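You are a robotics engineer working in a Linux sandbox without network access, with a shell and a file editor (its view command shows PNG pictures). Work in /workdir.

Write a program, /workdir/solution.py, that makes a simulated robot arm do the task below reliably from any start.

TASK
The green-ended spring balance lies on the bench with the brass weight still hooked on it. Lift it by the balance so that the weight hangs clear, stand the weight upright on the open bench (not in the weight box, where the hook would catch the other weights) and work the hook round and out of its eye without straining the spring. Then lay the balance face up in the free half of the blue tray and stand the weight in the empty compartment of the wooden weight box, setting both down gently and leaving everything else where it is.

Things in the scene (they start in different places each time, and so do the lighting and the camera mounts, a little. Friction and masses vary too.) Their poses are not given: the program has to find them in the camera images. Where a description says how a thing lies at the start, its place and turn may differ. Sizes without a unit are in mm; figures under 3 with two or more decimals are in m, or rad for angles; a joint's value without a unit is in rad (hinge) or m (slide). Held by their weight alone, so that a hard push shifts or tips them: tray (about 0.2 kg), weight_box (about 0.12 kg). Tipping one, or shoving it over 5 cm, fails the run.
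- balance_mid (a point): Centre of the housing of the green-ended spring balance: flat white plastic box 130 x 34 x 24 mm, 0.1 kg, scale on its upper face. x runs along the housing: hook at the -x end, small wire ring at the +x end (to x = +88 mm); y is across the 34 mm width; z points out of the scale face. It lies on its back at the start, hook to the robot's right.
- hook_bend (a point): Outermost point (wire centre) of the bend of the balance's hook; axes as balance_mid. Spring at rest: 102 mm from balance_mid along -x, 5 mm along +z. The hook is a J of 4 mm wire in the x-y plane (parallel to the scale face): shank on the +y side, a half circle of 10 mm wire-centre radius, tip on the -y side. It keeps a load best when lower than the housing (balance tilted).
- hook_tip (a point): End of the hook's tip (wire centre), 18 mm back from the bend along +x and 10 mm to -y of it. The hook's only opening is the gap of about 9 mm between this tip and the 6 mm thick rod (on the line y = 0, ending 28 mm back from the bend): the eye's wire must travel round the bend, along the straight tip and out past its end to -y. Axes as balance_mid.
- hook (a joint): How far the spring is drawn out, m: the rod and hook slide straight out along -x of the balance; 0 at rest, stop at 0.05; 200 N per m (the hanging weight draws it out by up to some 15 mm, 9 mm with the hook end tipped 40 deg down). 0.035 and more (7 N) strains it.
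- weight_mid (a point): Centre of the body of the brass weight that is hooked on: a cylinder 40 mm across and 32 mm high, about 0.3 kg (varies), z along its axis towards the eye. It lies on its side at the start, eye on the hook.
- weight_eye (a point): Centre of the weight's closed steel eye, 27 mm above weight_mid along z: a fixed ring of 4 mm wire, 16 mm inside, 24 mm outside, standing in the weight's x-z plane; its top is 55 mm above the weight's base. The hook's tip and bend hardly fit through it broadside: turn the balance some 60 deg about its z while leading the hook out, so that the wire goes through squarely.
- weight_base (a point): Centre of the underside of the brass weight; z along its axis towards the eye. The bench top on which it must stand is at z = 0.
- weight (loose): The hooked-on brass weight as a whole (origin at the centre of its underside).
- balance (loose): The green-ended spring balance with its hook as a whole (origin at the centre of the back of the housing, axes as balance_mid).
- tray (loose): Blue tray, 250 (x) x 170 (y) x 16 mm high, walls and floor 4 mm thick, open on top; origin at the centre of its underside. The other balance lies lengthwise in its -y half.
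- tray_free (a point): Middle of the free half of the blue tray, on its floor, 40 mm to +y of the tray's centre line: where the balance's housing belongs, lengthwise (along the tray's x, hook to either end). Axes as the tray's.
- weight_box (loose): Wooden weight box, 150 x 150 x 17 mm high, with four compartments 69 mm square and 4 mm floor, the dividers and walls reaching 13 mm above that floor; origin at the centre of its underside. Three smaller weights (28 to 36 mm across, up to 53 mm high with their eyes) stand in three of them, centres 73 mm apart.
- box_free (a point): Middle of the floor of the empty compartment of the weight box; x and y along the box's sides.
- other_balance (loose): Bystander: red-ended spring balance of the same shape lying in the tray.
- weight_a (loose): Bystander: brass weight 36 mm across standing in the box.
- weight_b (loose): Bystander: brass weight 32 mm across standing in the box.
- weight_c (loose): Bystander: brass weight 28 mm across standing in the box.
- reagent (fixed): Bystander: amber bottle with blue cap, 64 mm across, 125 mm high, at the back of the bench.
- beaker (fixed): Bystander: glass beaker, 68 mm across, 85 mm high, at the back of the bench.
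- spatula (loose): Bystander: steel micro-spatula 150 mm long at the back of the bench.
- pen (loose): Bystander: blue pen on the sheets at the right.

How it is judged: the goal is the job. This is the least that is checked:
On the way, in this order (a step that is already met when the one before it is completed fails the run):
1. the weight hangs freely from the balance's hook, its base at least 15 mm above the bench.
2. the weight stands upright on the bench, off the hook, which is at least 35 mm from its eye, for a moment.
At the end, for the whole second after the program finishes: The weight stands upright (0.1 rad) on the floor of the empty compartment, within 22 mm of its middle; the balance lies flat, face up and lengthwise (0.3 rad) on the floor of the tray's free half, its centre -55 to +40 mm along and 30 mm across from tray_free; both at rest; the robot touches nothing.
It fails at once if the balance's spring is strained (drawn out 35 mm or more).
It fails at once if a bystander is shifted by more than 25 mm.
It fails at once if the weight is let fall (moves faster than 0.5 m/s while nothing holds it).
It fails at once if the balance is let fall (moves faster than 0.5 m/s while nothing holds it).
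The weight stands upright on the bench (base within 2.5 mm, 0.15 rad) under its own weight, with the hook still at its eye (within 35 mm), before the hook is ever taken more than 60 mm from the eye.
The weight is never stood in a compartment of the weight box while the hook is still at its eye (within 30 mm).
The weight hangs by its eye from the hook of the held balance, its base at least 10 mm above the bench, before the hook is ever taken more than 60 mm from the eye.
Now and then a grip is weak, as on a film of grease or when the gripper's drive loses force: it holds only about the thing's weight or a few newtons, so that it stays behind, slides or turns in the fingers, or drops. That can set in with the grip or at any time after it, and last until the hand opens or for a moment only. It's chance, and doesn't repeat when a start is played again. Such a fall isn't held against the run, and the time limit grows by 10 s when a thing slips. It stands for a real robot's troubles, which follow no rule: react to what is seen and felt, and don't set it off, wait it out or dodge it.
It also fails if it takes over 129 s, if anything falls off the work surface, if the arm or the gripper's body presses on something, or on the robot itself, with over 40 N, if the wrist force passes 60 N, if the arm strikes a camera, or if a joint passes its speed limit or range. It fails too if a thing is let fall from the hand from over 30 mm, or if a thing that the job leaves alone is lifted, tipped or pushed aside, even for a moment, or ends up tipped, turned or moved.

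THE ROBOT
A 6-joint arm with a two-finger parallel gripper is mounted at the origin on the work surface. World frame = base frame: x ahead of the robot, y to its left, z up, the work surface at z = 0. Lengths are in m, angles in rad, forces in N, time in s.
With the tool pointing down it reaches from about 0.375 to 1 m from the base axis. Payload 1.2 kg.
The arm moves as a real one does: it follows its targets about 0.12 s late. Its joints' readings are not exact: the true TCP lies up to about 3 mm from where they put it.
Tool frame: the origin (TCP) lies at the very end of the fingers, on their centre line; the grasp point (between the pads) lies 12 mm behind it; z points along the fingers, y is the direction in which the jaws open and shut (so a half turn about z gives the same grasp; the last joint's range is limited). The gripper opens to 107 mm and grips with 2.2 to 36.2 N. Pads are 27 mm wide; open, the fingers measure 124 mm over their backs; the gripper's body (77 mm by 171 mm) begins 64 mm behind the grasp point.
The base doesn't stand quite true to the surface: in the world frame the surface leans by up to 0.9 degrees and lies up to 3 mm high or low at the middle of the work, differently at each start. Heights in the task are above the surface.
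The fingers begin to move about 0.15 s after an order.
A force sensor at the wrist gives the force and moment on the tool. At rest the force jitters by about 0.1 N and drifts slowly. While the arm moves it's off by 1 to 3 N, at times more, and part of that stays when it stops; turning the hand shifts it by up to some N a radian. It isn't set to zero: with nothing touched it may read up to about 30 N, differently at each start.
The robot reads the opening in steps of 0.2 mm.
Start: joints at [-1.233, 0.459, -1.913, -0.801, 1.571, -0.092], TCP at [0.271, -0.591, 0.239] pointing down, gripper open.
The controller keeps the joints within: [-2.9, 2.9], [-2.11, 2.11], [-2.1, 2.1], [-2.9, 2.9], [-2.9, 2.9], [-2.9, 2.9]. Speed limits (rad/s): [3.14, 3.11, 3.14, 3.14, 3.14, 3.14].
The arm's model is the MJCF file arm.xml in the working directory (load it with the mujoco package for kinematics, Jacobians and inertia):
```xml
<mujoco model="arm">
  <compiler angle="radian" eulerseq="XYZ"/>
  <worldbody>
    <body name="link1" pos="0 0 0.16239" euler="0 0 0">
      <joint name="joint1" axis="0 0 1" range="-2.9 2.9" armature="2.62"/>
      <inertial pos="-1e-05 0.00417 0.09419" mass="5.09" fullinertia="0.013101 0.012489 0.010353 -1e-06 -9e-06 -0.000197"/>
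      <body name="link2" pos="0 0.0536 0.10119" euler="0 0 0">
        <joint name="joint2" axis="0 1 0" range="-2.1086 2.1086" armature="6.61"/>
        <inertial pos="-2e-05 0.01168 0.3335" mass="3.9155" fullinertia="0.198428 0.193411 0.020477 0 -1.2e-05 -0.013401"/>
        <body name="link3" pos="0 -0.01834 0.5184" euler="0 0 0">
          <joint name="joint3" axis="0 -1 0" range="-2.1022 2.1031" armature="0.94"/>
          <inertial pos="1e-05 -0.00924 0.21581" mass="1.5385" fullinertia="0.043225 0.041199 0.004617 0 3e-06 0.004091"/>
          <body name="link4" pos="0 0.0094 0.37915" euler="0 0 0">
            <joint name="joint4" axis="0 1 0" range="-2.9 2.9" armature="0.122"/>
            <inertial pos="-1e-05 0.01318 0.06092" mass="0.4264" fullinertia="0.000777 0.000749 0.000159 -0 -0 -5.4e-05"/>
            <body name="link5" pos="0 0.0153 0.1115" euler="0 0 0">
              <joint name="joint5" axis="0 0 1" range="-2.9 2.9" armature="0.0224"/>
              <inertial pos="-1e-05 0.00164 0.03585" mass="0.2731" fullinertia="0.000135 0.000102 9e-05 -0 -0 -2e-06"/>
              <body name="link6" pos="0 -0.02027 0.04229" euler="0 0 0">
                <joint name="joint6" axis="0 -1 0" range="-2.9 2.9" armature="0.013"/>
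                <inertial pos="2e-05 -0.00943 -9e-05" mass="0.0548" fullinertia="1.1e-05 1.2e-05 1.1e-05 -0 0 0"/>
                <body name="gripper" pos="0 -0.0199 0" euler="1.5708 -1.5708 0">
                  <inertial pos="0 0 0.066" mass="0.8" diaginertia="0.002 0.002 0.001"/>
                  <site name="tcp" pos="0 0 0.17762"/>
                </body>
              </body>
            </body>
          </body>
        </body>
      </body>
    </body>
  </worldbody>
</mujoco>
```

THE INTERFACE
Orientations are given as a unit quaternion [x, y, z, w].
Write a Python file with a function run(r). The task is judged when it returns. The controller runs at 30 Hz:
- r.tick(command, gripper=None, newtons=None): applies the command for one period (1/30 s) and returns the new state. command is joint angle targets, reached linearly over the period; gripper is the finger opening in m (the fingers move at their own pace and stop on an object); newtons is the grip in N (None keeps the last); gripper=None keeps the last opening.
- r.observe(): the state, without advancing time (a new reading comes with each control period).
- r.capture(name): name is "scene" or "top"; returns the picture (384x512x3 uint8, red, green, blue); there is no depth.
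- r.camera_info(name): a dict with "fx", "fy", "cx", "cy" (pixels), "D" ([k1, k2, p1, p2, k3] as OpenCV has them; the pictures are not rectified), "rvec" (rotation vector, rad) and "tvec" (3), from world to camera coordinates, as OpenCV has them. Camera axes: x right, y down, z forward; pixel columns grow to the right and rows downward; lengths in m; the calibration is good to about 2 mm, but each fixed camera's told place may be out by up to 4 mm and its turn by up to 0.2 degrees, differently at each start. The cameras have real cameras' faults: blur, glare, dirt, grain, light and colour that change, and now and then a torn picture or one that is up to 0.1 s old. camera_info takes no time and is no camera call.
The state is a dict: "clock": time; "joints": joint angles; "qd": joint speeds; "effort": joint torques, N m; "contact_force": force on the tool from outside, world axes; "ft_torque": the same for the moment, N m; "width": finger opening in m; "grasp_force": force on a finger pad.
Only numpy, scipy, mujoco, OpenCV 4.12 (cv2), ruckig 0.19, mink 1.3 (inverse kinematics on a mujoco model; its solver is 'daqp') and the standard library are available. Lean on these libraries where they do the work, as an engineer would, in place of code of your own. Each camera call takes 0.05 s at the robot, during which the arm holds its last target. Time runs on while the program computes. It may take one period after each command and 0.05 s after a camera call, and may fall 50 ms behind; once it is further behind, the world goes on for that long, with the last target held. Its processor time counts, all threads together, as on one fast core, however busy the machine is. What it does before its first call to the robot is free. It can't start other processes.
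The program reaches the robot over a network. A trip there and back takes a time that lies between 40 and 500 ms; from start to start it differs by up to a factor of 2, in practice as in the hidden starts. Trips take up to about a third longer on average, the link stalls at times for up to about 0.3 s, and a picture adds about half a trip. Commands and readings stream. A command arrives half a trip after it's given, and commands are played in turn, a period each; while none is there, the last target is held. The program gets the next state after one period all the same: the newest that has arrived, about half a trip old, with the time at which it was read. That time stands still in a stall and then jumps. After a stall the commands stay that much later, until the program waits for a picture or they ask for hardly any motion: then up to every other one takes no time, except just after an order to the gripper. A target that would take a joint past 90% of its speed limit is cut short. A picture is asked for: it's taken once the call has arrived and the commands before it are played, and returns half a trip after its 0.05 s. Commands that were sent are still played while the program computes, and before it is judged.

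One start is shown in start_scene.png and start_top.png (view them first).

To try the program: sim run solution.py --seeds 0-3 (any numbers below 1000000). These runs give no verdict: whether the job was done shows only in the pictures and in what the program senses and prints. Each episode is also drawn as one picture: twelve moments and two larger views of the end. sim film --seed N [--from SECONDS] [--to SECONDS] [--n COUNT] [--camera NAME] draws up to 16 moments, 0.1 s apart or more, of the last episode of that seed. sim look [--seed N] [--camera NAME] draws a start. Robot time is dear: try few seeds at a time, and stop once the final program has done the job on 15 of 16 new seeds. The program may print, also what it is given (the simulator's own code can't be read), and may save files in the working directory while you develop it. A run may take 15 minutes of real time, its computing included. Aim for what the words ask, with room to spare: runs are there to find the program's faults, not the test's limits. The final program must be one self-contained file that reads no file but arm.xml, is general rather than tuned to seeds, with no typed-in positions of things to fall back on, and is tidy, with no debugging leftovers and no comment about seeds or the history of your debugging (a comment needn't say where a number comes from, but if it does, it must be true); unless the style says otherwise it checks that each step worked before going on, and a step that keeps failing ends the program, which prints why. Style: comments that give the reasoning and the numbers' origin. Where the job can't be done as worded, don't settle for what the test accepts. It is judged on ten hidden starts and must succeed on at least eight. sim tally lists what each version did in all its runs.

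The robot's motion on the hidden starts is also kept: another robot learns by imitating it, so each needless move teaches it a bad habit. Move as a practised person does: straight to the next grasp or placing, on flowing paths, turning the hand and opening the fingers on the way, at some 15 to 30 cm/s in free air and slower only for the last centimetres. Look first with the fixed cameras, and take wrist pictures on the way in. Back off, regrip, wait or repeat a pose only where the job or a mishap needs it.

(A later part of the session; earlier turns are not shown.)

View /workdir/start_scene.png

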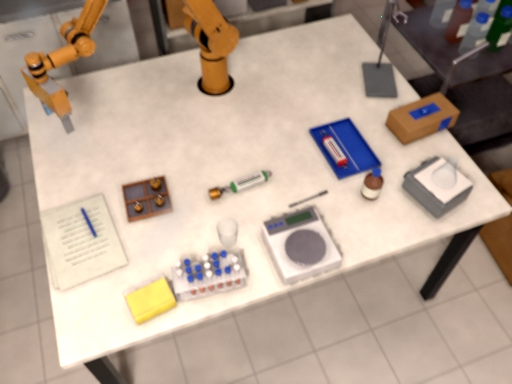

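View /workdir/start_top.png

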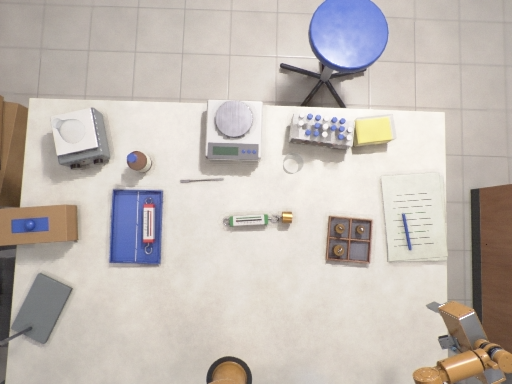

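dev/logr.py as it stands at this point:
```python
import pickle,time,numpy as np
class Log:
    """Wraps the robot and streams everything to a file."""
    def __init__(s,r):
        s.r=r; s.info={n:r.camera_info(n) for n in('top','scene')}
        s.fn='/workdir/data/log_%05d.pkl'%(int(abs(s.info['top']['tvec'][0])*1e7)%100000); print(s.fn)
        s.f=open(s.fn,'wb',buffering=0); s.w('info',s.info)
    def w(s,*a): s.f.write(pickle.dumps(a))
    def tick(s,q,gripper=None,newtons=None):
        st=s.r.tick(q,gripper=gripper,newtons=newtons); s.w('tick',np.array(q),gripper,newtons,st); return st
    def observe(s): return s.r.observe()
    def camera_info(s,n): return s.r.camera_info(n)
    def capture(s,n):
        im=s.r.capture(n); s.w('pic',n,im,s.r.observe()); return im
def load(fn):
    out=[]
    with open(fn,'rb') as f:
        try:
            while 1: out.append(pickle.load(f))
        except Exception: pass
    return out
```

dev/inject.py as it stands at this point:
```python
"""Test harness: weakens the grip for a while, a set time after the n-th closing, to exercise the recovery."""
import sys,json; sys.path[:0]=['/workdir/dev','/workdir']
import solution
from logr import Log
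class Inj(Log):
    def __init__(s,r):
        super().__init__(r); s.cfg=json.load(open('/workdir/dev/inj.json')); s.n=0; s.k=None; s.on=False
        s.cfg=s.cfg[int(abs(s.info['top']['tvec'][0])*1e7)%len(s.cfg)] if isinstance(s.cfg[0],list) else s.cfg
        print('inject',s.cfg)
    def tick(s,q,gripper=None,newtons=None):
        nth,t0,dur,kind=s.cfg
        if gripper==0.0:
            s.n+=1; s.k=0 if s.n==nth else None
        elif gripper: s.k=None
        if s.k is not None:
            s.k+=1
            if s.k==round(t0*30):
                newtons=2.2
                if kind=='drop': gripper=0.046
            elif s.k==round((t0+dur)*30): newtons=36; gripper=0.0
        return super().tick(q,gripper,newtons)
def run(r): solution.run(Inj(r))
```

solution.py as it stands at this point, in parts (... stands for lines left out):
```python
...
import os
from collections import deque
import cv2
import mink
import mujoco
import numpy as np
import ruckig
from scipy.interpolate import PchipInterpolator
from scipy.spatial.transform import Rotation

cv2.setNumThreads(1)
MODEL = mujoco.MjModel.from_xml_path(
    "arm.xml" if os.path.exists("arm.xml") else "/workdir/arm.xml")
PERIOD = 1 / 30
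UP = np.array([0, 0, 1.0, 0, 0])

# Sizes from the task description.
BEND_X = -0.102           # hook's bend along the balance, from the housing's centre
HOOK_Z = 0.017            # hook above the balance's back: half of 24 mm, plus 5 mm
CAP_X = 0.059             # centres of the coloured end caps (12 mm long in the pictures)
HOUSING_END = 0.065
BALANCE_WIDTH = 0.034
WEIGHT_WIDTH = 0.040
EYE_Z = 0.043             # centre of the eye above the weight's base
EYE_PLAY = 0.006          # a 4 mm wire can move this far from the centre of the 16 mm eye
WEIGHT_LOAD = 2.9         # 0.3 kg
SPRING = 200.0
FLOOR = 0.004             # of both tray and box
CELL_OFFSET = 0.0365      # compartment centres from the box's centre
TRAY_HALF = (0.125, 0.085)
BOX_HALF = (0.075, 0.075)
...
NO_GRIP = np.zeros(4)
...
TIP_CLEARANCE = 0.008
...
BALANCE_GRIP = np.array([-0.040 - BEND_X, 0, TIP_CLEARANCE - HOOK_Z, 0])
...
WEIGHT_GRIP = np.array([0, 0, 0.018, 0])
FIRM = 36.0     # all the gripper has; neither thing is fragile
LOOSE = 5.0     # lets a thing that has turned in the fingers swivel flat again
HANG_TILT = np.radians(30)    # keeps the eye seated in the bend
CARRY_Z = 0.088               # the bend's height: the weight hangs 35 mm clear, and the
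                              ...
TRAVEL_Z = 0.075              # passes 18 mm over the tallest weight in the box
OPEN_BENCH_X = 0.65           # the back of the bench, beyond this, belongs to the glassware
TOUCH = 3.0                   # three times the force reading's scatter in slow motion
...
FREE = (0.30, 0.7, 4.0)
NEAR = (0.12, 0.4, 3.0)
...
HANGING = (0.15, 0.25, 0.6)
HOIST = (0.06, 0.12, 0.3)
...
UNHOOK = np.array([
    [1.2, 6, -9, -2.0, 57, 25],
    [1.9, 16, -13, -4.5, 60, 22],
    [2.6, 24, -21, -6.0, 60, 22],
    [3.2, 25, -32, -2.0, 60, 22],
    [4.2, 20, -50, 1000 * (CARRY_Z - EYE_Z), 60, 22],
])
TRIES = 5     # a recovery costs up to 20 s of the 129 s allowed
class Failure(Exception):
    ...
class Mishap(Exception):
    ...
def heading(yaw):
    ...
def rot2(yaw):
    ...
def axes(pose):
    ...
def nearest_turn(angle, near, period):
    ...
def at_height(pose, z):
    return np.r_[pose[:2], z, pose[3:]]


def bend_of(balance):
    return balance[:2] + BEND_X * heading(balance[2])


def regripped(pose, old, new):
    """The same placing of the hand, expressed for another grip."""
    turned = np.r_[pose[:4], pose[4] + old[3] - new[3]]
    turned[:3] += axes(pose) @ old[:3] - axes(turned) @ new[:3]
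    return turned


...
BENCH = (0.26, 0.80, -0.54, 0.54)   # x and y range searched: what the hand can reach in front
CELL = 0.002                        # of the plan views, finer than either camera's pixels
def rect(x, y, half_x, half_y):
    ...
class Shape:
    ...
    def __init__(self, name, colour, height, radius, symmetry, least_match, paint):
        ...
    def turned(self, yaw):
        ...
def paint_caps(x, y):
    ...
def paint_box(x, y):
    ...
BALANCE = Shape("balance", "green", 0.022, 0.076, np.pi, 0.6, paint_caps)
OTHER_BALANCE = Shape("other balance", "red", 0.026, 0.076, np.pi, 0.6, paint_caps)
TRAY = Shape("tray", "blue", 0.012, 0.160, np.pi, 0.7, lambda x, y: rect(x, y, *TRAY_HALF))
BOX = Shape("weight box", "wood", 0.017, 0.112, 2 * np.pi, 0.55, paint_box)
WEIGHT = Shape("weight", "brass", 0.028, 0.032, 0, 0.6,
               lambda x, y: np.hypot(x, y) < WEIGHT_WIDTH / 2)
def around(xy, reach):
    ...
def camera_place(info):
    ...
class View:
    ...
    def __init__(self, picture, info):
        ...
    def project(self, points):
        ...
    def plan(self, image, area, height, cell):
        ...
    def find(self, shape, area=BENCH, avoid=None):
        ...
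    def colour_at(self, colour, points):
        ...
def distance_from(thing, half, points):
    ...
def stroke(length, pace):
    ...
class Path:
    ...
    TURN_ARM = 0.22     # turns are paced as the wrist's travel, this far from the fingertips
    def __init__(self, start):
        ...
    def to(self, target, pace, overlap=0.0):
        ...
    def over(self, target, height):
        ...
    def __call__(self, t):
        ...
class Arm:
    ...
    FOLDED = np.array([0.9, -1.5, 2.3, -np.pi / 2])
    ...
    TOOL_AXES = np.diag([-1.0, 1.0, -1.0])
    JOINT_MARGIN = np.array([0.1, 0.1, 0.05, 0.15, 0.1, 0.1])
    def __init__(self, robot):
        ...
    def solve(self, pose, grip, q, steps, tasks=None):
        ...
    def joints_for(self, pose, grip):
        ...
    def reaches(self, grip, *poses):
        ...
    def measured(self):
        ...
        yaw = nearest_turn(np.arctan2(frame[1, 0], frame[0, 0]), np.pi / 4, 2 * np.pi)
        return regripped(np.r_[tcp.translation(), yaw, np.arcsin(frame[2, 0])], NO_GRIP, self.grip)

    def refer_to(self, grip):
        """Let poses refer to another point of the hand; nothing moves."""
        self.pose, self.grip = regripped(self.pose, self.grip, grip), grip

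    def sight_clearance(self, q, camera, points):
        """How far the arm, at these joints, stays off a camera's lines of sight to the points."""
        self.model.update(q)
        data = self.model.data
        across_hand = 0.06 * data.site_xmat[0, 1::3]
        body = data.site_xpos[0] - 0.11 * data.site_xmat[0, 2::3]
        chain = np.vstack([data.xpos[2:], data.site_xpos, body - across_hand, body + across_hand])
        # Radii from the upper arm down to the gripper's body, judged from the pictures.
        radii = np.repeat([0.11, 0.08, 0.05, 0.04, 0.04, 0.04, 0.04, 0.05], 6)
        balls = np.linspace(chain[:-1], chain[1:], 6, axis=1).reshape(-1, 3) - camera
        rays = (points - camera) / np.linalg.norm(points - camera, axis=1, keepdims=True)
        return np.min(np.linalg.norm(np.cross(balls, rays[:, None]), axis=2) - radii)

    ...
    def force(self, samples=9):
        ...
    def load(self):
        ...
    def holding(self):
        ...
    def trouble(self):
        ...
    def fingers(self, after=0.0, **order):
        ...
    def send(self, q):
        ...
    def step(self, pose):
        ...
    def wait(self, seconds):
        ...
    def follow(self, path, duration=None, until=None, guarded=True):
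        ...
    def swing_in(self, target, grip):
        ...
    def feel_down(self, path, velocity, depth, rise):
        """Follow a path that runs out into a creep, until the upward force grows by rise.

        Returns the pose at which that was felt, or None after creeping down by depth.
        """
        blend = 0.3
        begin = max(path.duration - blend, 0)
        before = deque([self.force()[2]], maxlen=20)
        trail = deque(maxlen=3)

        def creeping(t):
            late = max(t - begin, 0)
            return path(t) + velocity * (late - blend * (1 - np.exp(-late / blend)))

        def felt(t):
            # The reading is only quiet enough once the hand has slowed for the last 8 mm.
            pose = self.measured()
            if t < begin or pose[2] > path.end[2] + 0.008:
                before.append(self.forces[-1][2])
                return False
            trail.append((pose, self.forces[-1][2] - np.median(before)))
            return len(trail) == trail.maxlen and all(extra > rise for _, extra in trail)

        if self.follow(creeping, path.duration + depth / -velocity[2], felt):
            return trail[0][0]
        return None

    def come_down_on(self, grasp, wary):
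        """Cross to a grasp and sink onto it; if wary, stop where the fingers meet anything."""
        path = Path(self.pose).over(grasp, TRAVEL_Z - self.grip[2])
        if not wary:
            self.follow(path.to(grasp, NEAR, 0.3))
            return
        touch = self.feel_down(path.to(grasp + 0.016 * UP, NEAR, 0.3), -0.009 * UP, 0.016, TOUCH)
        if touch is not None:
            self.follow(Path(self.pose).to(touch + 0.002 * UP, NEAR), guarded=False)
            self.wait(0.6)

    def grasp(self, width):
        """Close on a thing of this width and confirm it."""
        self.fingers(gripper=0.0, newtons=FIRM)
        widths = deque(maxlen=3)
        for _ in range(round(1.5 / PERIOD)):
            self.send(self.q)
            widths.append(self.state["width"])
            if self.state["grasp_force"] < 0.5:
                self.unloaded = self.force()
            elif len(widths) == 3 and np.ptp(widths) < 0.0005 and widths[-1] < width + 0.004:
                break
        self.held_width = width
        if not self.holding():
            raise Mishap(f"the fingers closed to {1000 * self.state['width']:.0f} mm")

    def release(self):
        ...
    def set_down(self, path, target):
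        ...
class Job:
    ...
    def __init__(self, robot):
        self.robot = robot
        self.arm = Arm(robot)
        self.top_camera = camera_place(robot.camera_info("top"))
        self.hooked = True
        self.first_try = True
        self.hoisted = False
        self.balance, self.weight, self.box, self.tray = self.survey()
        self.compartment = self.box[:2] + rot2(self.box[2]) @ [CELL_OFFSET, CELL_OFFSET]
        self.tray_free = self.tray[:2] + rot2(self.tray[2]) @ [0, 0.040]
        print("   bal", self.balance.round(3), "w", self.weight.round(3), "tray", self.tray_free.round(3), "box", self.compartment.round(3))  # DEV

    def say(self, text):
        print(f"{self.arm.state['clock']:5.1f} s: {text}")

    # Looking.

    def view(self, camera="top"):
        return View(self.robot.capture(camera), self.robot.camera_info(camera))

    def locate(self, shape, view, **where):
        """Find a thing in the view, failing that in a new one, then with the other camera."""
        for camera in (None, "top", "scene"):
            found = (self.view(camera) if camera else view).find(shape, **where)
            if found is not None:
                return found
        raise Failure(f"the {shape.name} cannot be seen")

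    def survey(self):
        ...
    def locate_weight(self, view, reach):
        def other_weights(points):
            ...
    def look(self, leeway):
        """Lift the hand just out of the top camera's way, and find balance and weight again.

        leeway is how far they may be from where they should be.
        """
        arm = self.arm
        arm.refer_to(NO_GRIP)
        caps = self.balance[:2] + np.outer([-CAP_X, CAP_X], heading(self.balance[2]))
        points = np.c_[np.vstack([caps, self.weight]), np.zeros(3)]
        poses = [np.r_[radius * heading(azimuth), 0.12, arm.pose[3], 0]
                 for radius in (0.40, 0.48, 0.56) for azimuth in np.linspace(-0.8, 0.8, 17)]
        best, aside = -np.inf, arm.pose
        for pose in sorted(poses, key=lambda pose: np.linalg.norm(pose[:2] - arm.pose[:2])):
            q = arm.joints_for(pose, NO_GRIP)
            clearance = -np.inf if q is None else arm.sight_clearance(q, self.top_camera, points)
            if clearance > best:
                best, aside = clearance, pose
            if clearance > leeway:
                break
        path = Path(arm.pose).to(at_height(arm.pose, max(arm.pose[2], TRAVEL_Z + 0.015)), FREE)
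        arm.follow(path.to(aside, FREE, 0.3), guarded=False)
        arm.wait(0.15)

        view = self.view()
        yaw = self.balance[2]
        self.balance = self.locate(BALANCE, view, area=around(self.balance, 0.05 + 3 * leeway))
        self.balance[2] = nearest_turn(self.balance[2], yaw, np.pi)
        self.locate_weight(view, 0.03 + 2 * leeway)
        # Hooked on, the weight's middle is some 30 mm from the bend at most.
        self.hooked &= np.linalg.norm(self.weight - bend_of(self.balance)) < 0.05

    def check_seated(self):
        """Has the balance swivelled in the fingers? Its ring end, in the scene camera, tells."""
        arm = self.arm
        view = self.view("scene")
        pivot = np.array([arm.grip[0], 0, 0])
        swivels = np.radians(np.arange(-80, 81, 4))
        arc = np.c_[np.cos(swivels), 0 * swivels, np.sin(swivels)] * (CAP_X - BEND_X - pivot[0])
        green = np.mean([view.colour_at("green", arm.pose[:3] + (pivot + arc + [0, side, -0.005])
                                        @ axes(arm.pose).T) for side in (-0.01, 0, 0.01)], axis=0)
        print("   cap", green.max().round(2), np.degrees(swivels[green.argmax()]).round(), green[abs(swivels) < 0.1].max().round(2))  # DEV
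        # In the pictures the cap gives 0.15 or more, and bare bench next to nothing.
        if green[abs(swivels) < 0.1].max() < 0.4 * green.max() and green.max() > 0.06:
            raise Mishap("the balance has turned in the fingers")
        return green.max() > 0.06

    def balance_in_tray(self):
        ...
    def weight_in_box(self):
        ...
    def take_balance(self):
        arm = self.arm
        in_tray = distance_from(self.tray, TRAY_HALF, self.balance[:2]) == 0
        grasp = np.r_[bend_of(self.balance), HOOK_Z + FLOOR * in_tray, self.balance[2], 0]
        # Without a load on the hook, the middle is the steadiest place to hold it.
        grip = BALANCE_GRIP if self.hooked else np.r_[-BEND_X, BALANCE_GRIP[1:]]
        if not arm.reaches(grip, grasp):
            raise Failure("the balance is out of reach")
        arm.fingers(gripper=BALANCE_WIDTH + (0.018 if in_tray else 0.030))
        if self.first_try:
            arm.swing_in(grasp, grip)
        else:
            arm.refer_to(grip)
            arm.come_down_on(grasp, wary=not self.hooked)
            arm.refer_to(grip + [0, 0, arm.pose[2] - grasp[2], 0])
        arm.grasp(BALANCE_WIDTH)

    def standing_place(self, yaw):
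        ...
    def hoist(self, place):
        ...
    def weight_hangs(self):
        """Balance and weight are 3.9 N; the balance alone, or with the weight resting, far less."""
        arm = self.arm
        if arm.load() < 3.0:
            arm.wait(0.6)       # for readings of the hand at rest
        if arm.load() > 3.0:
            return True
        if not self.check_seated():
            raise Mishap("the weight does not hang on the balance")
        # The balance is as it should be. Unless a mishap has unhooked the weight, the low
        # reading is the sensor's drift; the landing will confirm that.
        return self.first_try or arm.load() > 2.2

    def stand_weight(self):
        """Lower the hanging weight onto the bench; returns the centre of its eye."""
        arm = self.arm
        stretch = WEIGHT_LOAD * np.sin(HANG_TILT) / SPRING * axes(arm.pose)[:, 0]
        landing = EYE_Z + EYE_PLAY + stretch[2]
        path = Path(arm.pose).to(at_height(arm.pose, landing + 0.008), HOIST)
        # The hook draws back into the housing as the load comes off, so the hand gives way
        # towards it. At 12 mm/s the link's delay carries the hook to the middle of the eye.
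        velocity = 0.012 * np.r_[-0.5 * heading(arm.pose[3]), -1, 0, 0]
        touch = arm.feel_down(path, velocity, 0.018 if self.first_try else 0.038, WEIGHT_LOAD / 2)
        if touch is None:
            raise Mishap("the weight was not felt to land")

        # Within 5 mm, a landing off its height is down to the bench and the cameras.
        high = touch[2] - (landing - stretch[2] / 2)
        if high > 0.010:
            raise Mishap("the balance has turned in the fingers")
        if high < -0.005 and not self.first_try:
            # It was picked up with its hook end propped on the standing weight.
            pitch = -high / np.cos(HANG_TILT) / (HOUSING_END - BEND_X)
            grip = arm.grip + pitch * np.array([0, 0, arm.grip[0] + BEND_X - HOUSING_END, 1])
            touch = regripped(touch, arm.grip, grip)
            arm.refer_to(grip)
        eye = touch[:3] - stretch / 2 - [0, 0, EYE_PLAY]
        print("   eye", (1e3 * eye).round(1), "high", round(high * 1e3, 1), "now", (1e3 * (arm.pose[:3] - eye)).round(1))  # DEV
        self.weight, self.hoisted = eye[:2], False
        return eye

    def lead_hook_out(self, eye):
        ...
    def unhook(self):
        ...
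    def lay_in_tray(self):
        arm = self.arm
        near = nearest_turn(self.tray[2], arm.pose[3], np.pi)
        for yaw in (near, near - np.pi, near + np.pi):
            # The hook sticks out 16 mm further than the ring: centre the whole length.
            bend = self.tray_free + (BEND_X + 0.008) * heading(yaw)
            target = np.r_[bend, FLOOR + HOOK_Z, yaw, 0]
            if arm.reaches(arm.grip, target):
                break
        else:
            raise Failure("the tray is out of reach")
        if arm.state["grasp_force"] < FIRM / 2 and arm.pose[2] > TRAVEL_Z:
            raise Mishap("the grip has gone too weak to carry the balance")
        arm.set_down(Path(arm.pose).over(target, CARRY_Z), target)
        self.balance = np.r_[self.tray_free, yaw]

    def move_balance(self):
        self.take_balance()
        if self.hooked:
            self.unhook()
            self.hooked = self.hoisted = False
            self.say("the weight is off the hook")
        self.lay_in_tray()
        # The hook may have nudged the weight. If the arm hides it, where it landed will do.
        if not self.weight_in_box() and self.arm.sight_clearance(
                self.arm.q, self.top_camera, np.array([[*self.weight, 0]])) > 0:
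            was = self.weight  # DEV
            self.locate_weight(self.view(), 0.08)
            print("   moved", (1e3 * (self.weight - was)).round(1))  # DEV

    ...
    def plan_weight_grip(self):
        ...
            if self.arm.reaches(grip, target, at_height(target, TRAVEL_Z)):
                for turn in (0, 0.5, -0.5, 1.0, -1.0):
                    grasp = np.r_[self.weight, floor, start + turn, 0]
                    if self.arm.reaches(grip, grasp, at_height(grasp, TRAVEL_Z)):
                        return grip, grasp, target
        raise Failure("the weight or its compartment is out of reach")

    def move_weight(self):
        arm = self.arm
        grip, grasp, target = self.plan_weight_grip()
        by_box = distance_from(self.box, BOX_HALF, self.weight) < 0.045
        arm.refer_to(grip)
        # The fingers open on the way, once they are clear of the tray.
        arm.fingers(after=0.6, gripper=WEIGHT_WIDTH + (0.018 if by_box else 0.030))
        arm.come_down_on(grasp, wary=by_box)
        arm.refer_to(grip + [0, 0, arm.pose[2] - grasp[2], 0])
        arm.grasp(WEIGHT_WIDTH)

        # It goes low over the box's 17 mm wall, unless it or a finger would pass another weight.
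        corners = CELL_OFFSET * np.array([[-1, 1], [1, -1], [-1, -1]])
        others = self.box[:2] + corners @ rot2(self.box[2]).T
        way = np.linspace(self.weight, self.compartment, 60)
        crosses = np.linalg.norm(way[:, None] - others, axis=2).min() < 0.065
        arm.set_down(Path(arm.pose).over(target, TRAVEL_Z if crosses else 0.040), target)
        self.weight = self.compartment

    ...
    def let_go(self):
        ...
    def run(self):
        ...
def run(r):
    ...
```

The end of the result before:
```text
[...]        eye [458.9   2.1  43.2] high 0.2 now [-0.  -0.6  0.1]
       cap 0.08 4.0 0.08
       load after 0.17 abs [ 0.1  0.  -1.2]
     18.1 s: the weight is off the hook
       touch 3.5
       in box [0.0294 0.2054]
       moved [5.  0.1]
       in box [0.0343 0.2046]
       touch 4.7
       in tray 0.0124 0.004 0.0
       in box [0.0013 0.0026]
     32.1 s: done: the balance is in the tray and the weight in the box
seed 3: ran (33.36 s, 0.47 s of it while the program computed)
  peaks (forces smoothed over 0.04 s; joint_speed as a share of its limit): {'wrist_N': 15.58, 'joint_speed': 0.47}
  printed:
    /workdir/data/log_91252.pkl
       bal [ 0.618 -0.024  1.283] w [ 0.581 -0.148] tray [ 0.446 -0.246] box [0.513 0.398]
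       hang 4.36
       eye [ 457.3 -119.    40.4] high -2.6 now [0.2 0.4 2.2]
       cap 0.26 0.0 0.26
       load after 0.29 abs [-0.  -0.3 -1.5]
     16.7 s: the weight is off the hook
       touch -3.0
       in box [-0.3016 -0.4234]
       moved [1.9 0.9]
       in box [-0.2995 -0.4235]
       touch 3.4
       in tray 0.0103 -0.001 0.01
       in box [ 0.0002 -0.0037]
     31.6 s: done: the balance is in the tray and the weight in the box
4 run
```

```bash
cd /workdir/dev; cat > cal.py <<'E'
import sys; sys.path[:0]=['/workdir']
import solution as S, glob, numpy as np
from logr import load
np.set_printoptions(precision=1,suppress=True,linewidth=200)
A=[]
for f in sorted(glob.glob('../data/log_*')):
    L=load(f); P=[e[2] for e in L if e[0]=='pic' and e[1]=='top']; v0,v1=S.View(P[0],L[0][1]['top']),S.View(P[-1],L[0][1]['top'])
    b=v0.find(S.BALANCE); tr=v0.find(S.TRAY); bx=v0.find(S.BOX); tr[2]=S.nearest_turn(tr[2],0,np.pi)
    t=S.heading(tr[2]); u=S.heading(b[2]%np.pi); free=tr[:2]+S.rot2(tr[2])@[0,.04]; comp=bx[:2]+S.rot2(bx[2])@[.0365,.0365]
    r=v1.find(S.BALANCE)[:2]-free-.008*t; c=np.linalg.solve(np.eye(2)-np.outer(t,u),r)
    w=v1.find(S.WEIGHT,S.around(comp,.025))[:2]-comp; h0=S.heading(-.1); h1=comp/np.linalg.norm(comp)
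    pred=c-(c@h0)*h1; A.append([*w,*(w-pred),*(w-.75*pred)]); print(f[-9:-4],'c',c*1e3,'seen',w*1e3,'pred',pred*1e3)
A=np.array(A)*1e3; print(np.sqrt((A**2).mean(0)),abs(A).max(0))
E
python cal.py | grep -v match
```

```text
11990 c [9.  2.6] seen [0.8 2.8] pred [1.1 6.1]
13842 c [-3.1 -2.5] seen [-2.2 -1.8] pred [-0.4 -3.5]
14182 c [3.5 1.6] seen [-0.9 -1.6] pred [0.6 3.2]
17415 c [-2.5 -1.6] seen [-1.4 -4.8] pred [-0.6 -2.9]
31507 c [-10.1  -4.8] seen [-0.1 -0.3] pred [ -2.5 -10.6]
33934 c [1.  1.8] seen [2.1 0.5] pred [0.3 1.3]
35628 c [ 0.9 -2.4] seen [-2.9 -3. ] pred [-0.  -1.7]
43574 c [2. 1.] seen [1.2 3.3] pred [0.3 0.2]
59519 c [-0.5 -1.1] seen [-2.4 -0.5] pred [-0.2 -0.9]
63934 c [-8.2 -4.3] seen [-1.8 -3.1] pred [-1.1 -7.4]
70396 c [0.2 2.8] seen [1.  1.1] pred [0.3 2.7]
72758 c [-1.6  7.9] seen [-1.7 14.1] pred [0.5 9. ]
86384 c [7.3 5.3] seen [-0.5  3.6] pred [2.2 9.6]
91252 c [ 1.9 -1. ] seen [ 1.9 -3.4] pred [ 0.3 -2.3]
91558 c [5.6 2.1] seen [ 3.1 -2.5] pred [ 1.  -0.7]
98728 c [-0.5  1.5] seen [3.7 8.1] pred [-0.  2.]
[2.  4.8 2.  4.2 1.9 3.7] [ 3.7 14.1  3.7 10.2  3.7  7.6]
```

```bash
cd /workdir; python - <<'E'
s=open('solution.py').read()
def rep(a,b):
    global s
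    assert s.count(a)==1,a
    s=s.replace(a,b)
rep('''            late = max(t - begin, 0)
''','''            late = np.clip(t, begin, end) - begin
''')
rep('''        before = deque([self.force()[2]], maxlen=20)
''','''        end = begin + blend + depth / -velocity[2]
        before = deque([self.force()[2]], maxlen=20)
''')
rep('''        if self.follow(creeping, path.duration + depth / -velocity[2], felt):
            return trail[0][0]
        return None
''','''        return trail[0][0] if self.follow(creeping, end + DELAY, felt) else None
''')
rep('''PERIOD = 1 / 30
''','''PERIOD = 1 / 30
DELAY = 0.7               # from a command to its reading: a trip of up to 0.5 s plus the arm's lag
''')
rep("self.wait(0.6)\n\n    def grasp","self.wait(DELAY)\n\n    def grasp")
rep("arm.wait(0.6)       # for readings","arm.wait(DELAY)     # for readings")
rep("0.018 if self.first_try else 0.038","0.020 if self.first_try else 0.040")
rep('''        # Within 5 mm, a landing off its height is down to the bench and the cameras.
''','''        # A grip 10 mm off along the tilted housing, and the bench's lean, explain up to 10 mm.
''')
rep("if high > 0.010:","if high > 0.013:")
rep("if high < -0.005 and not","if high < -0.007 and not")
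rep("the cap gives 0.15 or more, and bare bench next to nothing.","the cap gives 0.08 to 0.35, and bare bench next to nothing.")
rep('''    def grasp(self, width):
        """Close on a thing of this width and confirm it."""
        self.fingers(gripper=0.0, newtons=FIRM)
''','''    def close(self):
        self.fingers(gripper=0.0, newtons=FIRM)
        self.wait(0.1)

    def confirm_grip(self, width):
        """Wait until the fingers have closed, which must be on a thing of this width."""
''')
rep("        arm.grasp(BALANCE_WIDTH)\n","        arm.close()\n        arm.confirm_grip(BALANCE_WIDTH)\n")
rep("        arm.grasp(WEIGHT_WIDTH)\n",'''        arm.close()
        error = self.camera_error() if self.first_try else np.zeros(2)
        arm.confirm_grip(WEIGHT_WIDTH)
        # The same error has put the weight off centre on the pads; the jaws cure the rest.
        target[:2] += (error @ heading(grasp[3])) * heading(target[3]) - error
''')
rep('''    def move_weight(self):''','''    def camera_error(self):
        """How far the top camera's places are off the arm's, judged by the balance in the tray.

        The errors can add up to nearly all of the weight's 14.5 mm of room in its compartment.
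        The picture is taken while the fingers close on the weight.
        """
        if self.hidden(cap_places(self.balance)):
            return np.zeros(2)
        seen = self.view().find(BALANCE, around(self.balance, 0.02))
        if seen is None or np.linalg.norm(seen[:2] - self.balance[:2]) > 0.018:
            return np.zeros(2)
        # The error shows twice: in this picture, and in where along its length it was gripped.
        twice = np.eye(2) - np.outer(heading(self.balance[2]), heading(self.first_yaw))
        error = np.linalg.solve(twice, seen[:2] - self.balance[:2])
        print("   cam", (1e3 * error).round(1))  # DEV
        # Part of it differs across the bench; trials showed about 0.7 of it at the box.
        return 0.7 * np.clip(error, -0.010, 0.010)

    def move_weight(self):''')
rep('''        self.compartment = self.box''','''        self.first_yaw = self.balance[2]
        self.compartment = self.box''')
rep("        self.balance = np.r_[self.tray_free, yaw]","        self.balance = np.r_[bend - BEND_X * heading(yaw), yaw]")
rep('''        if not self.weight_in_box() and self.arm.sight_clearance(
                self.arm.q, self.top_camera, np.array([[*self.weight, 0]])) > 0:''','''        if not self.weight_in_box() and not self.hidden([self.weight]):''')
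rep('''    def locate(self, shape, view''','''    def hidden(self, places):
        return self.arm.sight_clearance(self.arm.q, self.top_camera, places) < 0

    def locate(self, shape, view''')
rep('''        caps = self.balance[:2] + np.outer([-CAP_X, CAP_X], heading(self.balance[2]))
        points = np.c_[np.vstack([caps, self.weight]), np.zeros(3)]
''','''        places = [*cap_places(self.balance), self.weight]
''')
rep("self.top_camera, points)","self.top_camera, places)")
rep('''camera, points):
        """How far the arm, at these joints, stays off a camera's lines of sight to the points."""''','''camera, places):
        """How far the arm, at these joints, stays off a camera's sight of places on the bench."""''')
rep('''        rays = (points - camera) / np.linalg.norm(points - camera, axis=1, keepdims=True)
''','''        rays = np.c_[places, np.zeros(len(places))] - camera
        rays /= np.linalg.norm(rays, axis=1, keepdims=True)
''')
rep('''def regripped(''','''def cap_places(balance):
    return balance[:2] + np.outer([-CAP_X, CAP_X], heading(balance[2]))


def regripped(''')
open('solution.py','w').write(s)
E
t(){ echo "$1" > dev/inj.json; sim run dev/inject.py --seeds $2 | grep -v -e "in box" -e "^  printed"; }
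t '[1,0.5,99,"weak"]' 4; t '[1,3.2,99,"weak"]' 5;  t '[1,3.2,0.3,"weak"]' 6; t '[1,7.0,99,"weak"]' 7
```

```text
seed 4: ran (58.89 s, 0.48 s of it while the program computed)
  peaks (forces smoothed over 0.04 s; joint_speed as a share of its limit): {'wrist_N': 48.74, 'joint_speed': 0.41}
    /workdir/data/log_13842.pkl
    inject [1, 0.5, 99, 'weak']
       bal [0.399 0.133 1.881] w [0.438 0.008] tray [0.539 0.334] box [ 0.518 -0.182]
       hang 1.45
       cap 0.14 44.0 0.0
      9.8 s: the balance has turned in the fingers
       hang 3.52
       eye [416.9 -41.1  44.1] high -15.1 now [-0.1  0.2  1.9]
       cap 0.13 12.0 0.05
     29.5 s: the balance has turned in the fingers
       in tray -0.0628 -0.3 0.999
       in tray -0.0628 -0.3 0.999
       touch -1.6
       moved [0.2 0.1]
       touch -0.3
       in tray 0.0098 -0.0019 0.004
     57.0 s: done: the balance is in the tray and the weight in the box
seed 4 drawn, picture: /workdir/pics/film_31_4.png
1 run
seed 5: ran (45.33 s, 0.44 s of it while the program computed)
  peaks (forces smoothed over 0.04 s; joint_speed as a share of its limit): {'wrist_N': 13.55, 'joint_speed': 0.39}
    /workdir/data/log_98728.pkl
    inject [1, 3.2, 99, 'weak']
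       bal [0.519 0.11  2.312] w [0.607 0.012] tray [ 0.569 -0.313] box [0.522 0.456]
       hang 1.28
       cap 0.23 40.0 0.08
      9.6 s: the balance has turned in the fingers
       hang 3.76
       eye [506.2  32.3  44.3] high -17.2 now [-0.3  0.4  2.4]
       cap 0.16 12.0 0.11
       load after 0.22 abs [ 0.3 -0.4 -1.1]
     29.0 s: the weight is off the hook
       touch 1.5
       moved [3.3 0.2]
       touch 5.7
       in tray 0.001 0.0063 -0.01
     43.6 s: done: the balance is in the tray and the weight in the box
seed 5 drawn, picture: /workdir/pics/film_32_5.png
1 run
seed 6: ran (46.58 s, 0.47 s of it while the program computed)
  peaks (forces smoothed over 0.04 s; joint_speed as a share of its limit): {'wrist_N': 20.69, 'joint_speed': 0.49}
    /workdir/data/log_17415.pkl
    inject [1, 3.2, 0.3, 'weak']
       bal [0.551 0.069 1.936] w [ 0.598 -0.052] tray [0.457 0.312] box [ 0.448 -0.34 ]
       hang 0.95
       cap 0.17 44.0 0.0
      9.5 s: the balance has turned in the fingers
       hang 4.29
       eye [458.4 -71.7  44.2] high -16.3 now [-0.2  0.3  1.9]
       cap 0.16 12.0 0.1
       load after 0.01 abs [-0.1 -0.3 -1.2]
     31.3 s: the weight is off the hook
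       touch 10.1
       moved [-0.8 -6.9]
       touch -0.3
       in tray 0.0005 0.0036 0.062
     44.8 s: done: the balance is in the tray and the weight in the box
seed 6 drawn, picture: /workdir/pics/film_33_6.png
1 run
seed 7: ran (46.67 s, 0.46 s of it while the program computed)
  peaks (forces smoothed over 0.04 s; joint_speed as a share of its limit): {'wrist_N': 19.81, 'joint_speed': 0.52}
    /workdir/data/log_59519.pkl
    inject [1, 7.0, 99, 'weak']
       bal [ 0.552 -0.073  1.592] w [ 0.556 -0.203] tray [ 0.452 -0.297] box [0.45  0.262]
       hang 3.96
       eye [ 460.2 -188.6   42.3] high -0.7 now [-0.  -1.4 -1.7]
       cap 0.32 -4.0 0.32
       load after 0.18 abs [-0.  -0.4 -1.4]
     17.3 s: the weight is off the hook
     17.3 s: the grip has gone too weak to carry the balance
       in tray 0.0295 0.1968 0.66
       in tray 0.0295 0.1968 0.66
       touch -2.4
       moved [0.4 0.6]
       touch 5.6
       in tray 0.0094 -0.0012 0.007
     44.4 s: done: the balance is in the tray and the weight in the box
seed 7 drawn, picture: /workdir/pics/film_34_7.png
1 run
```

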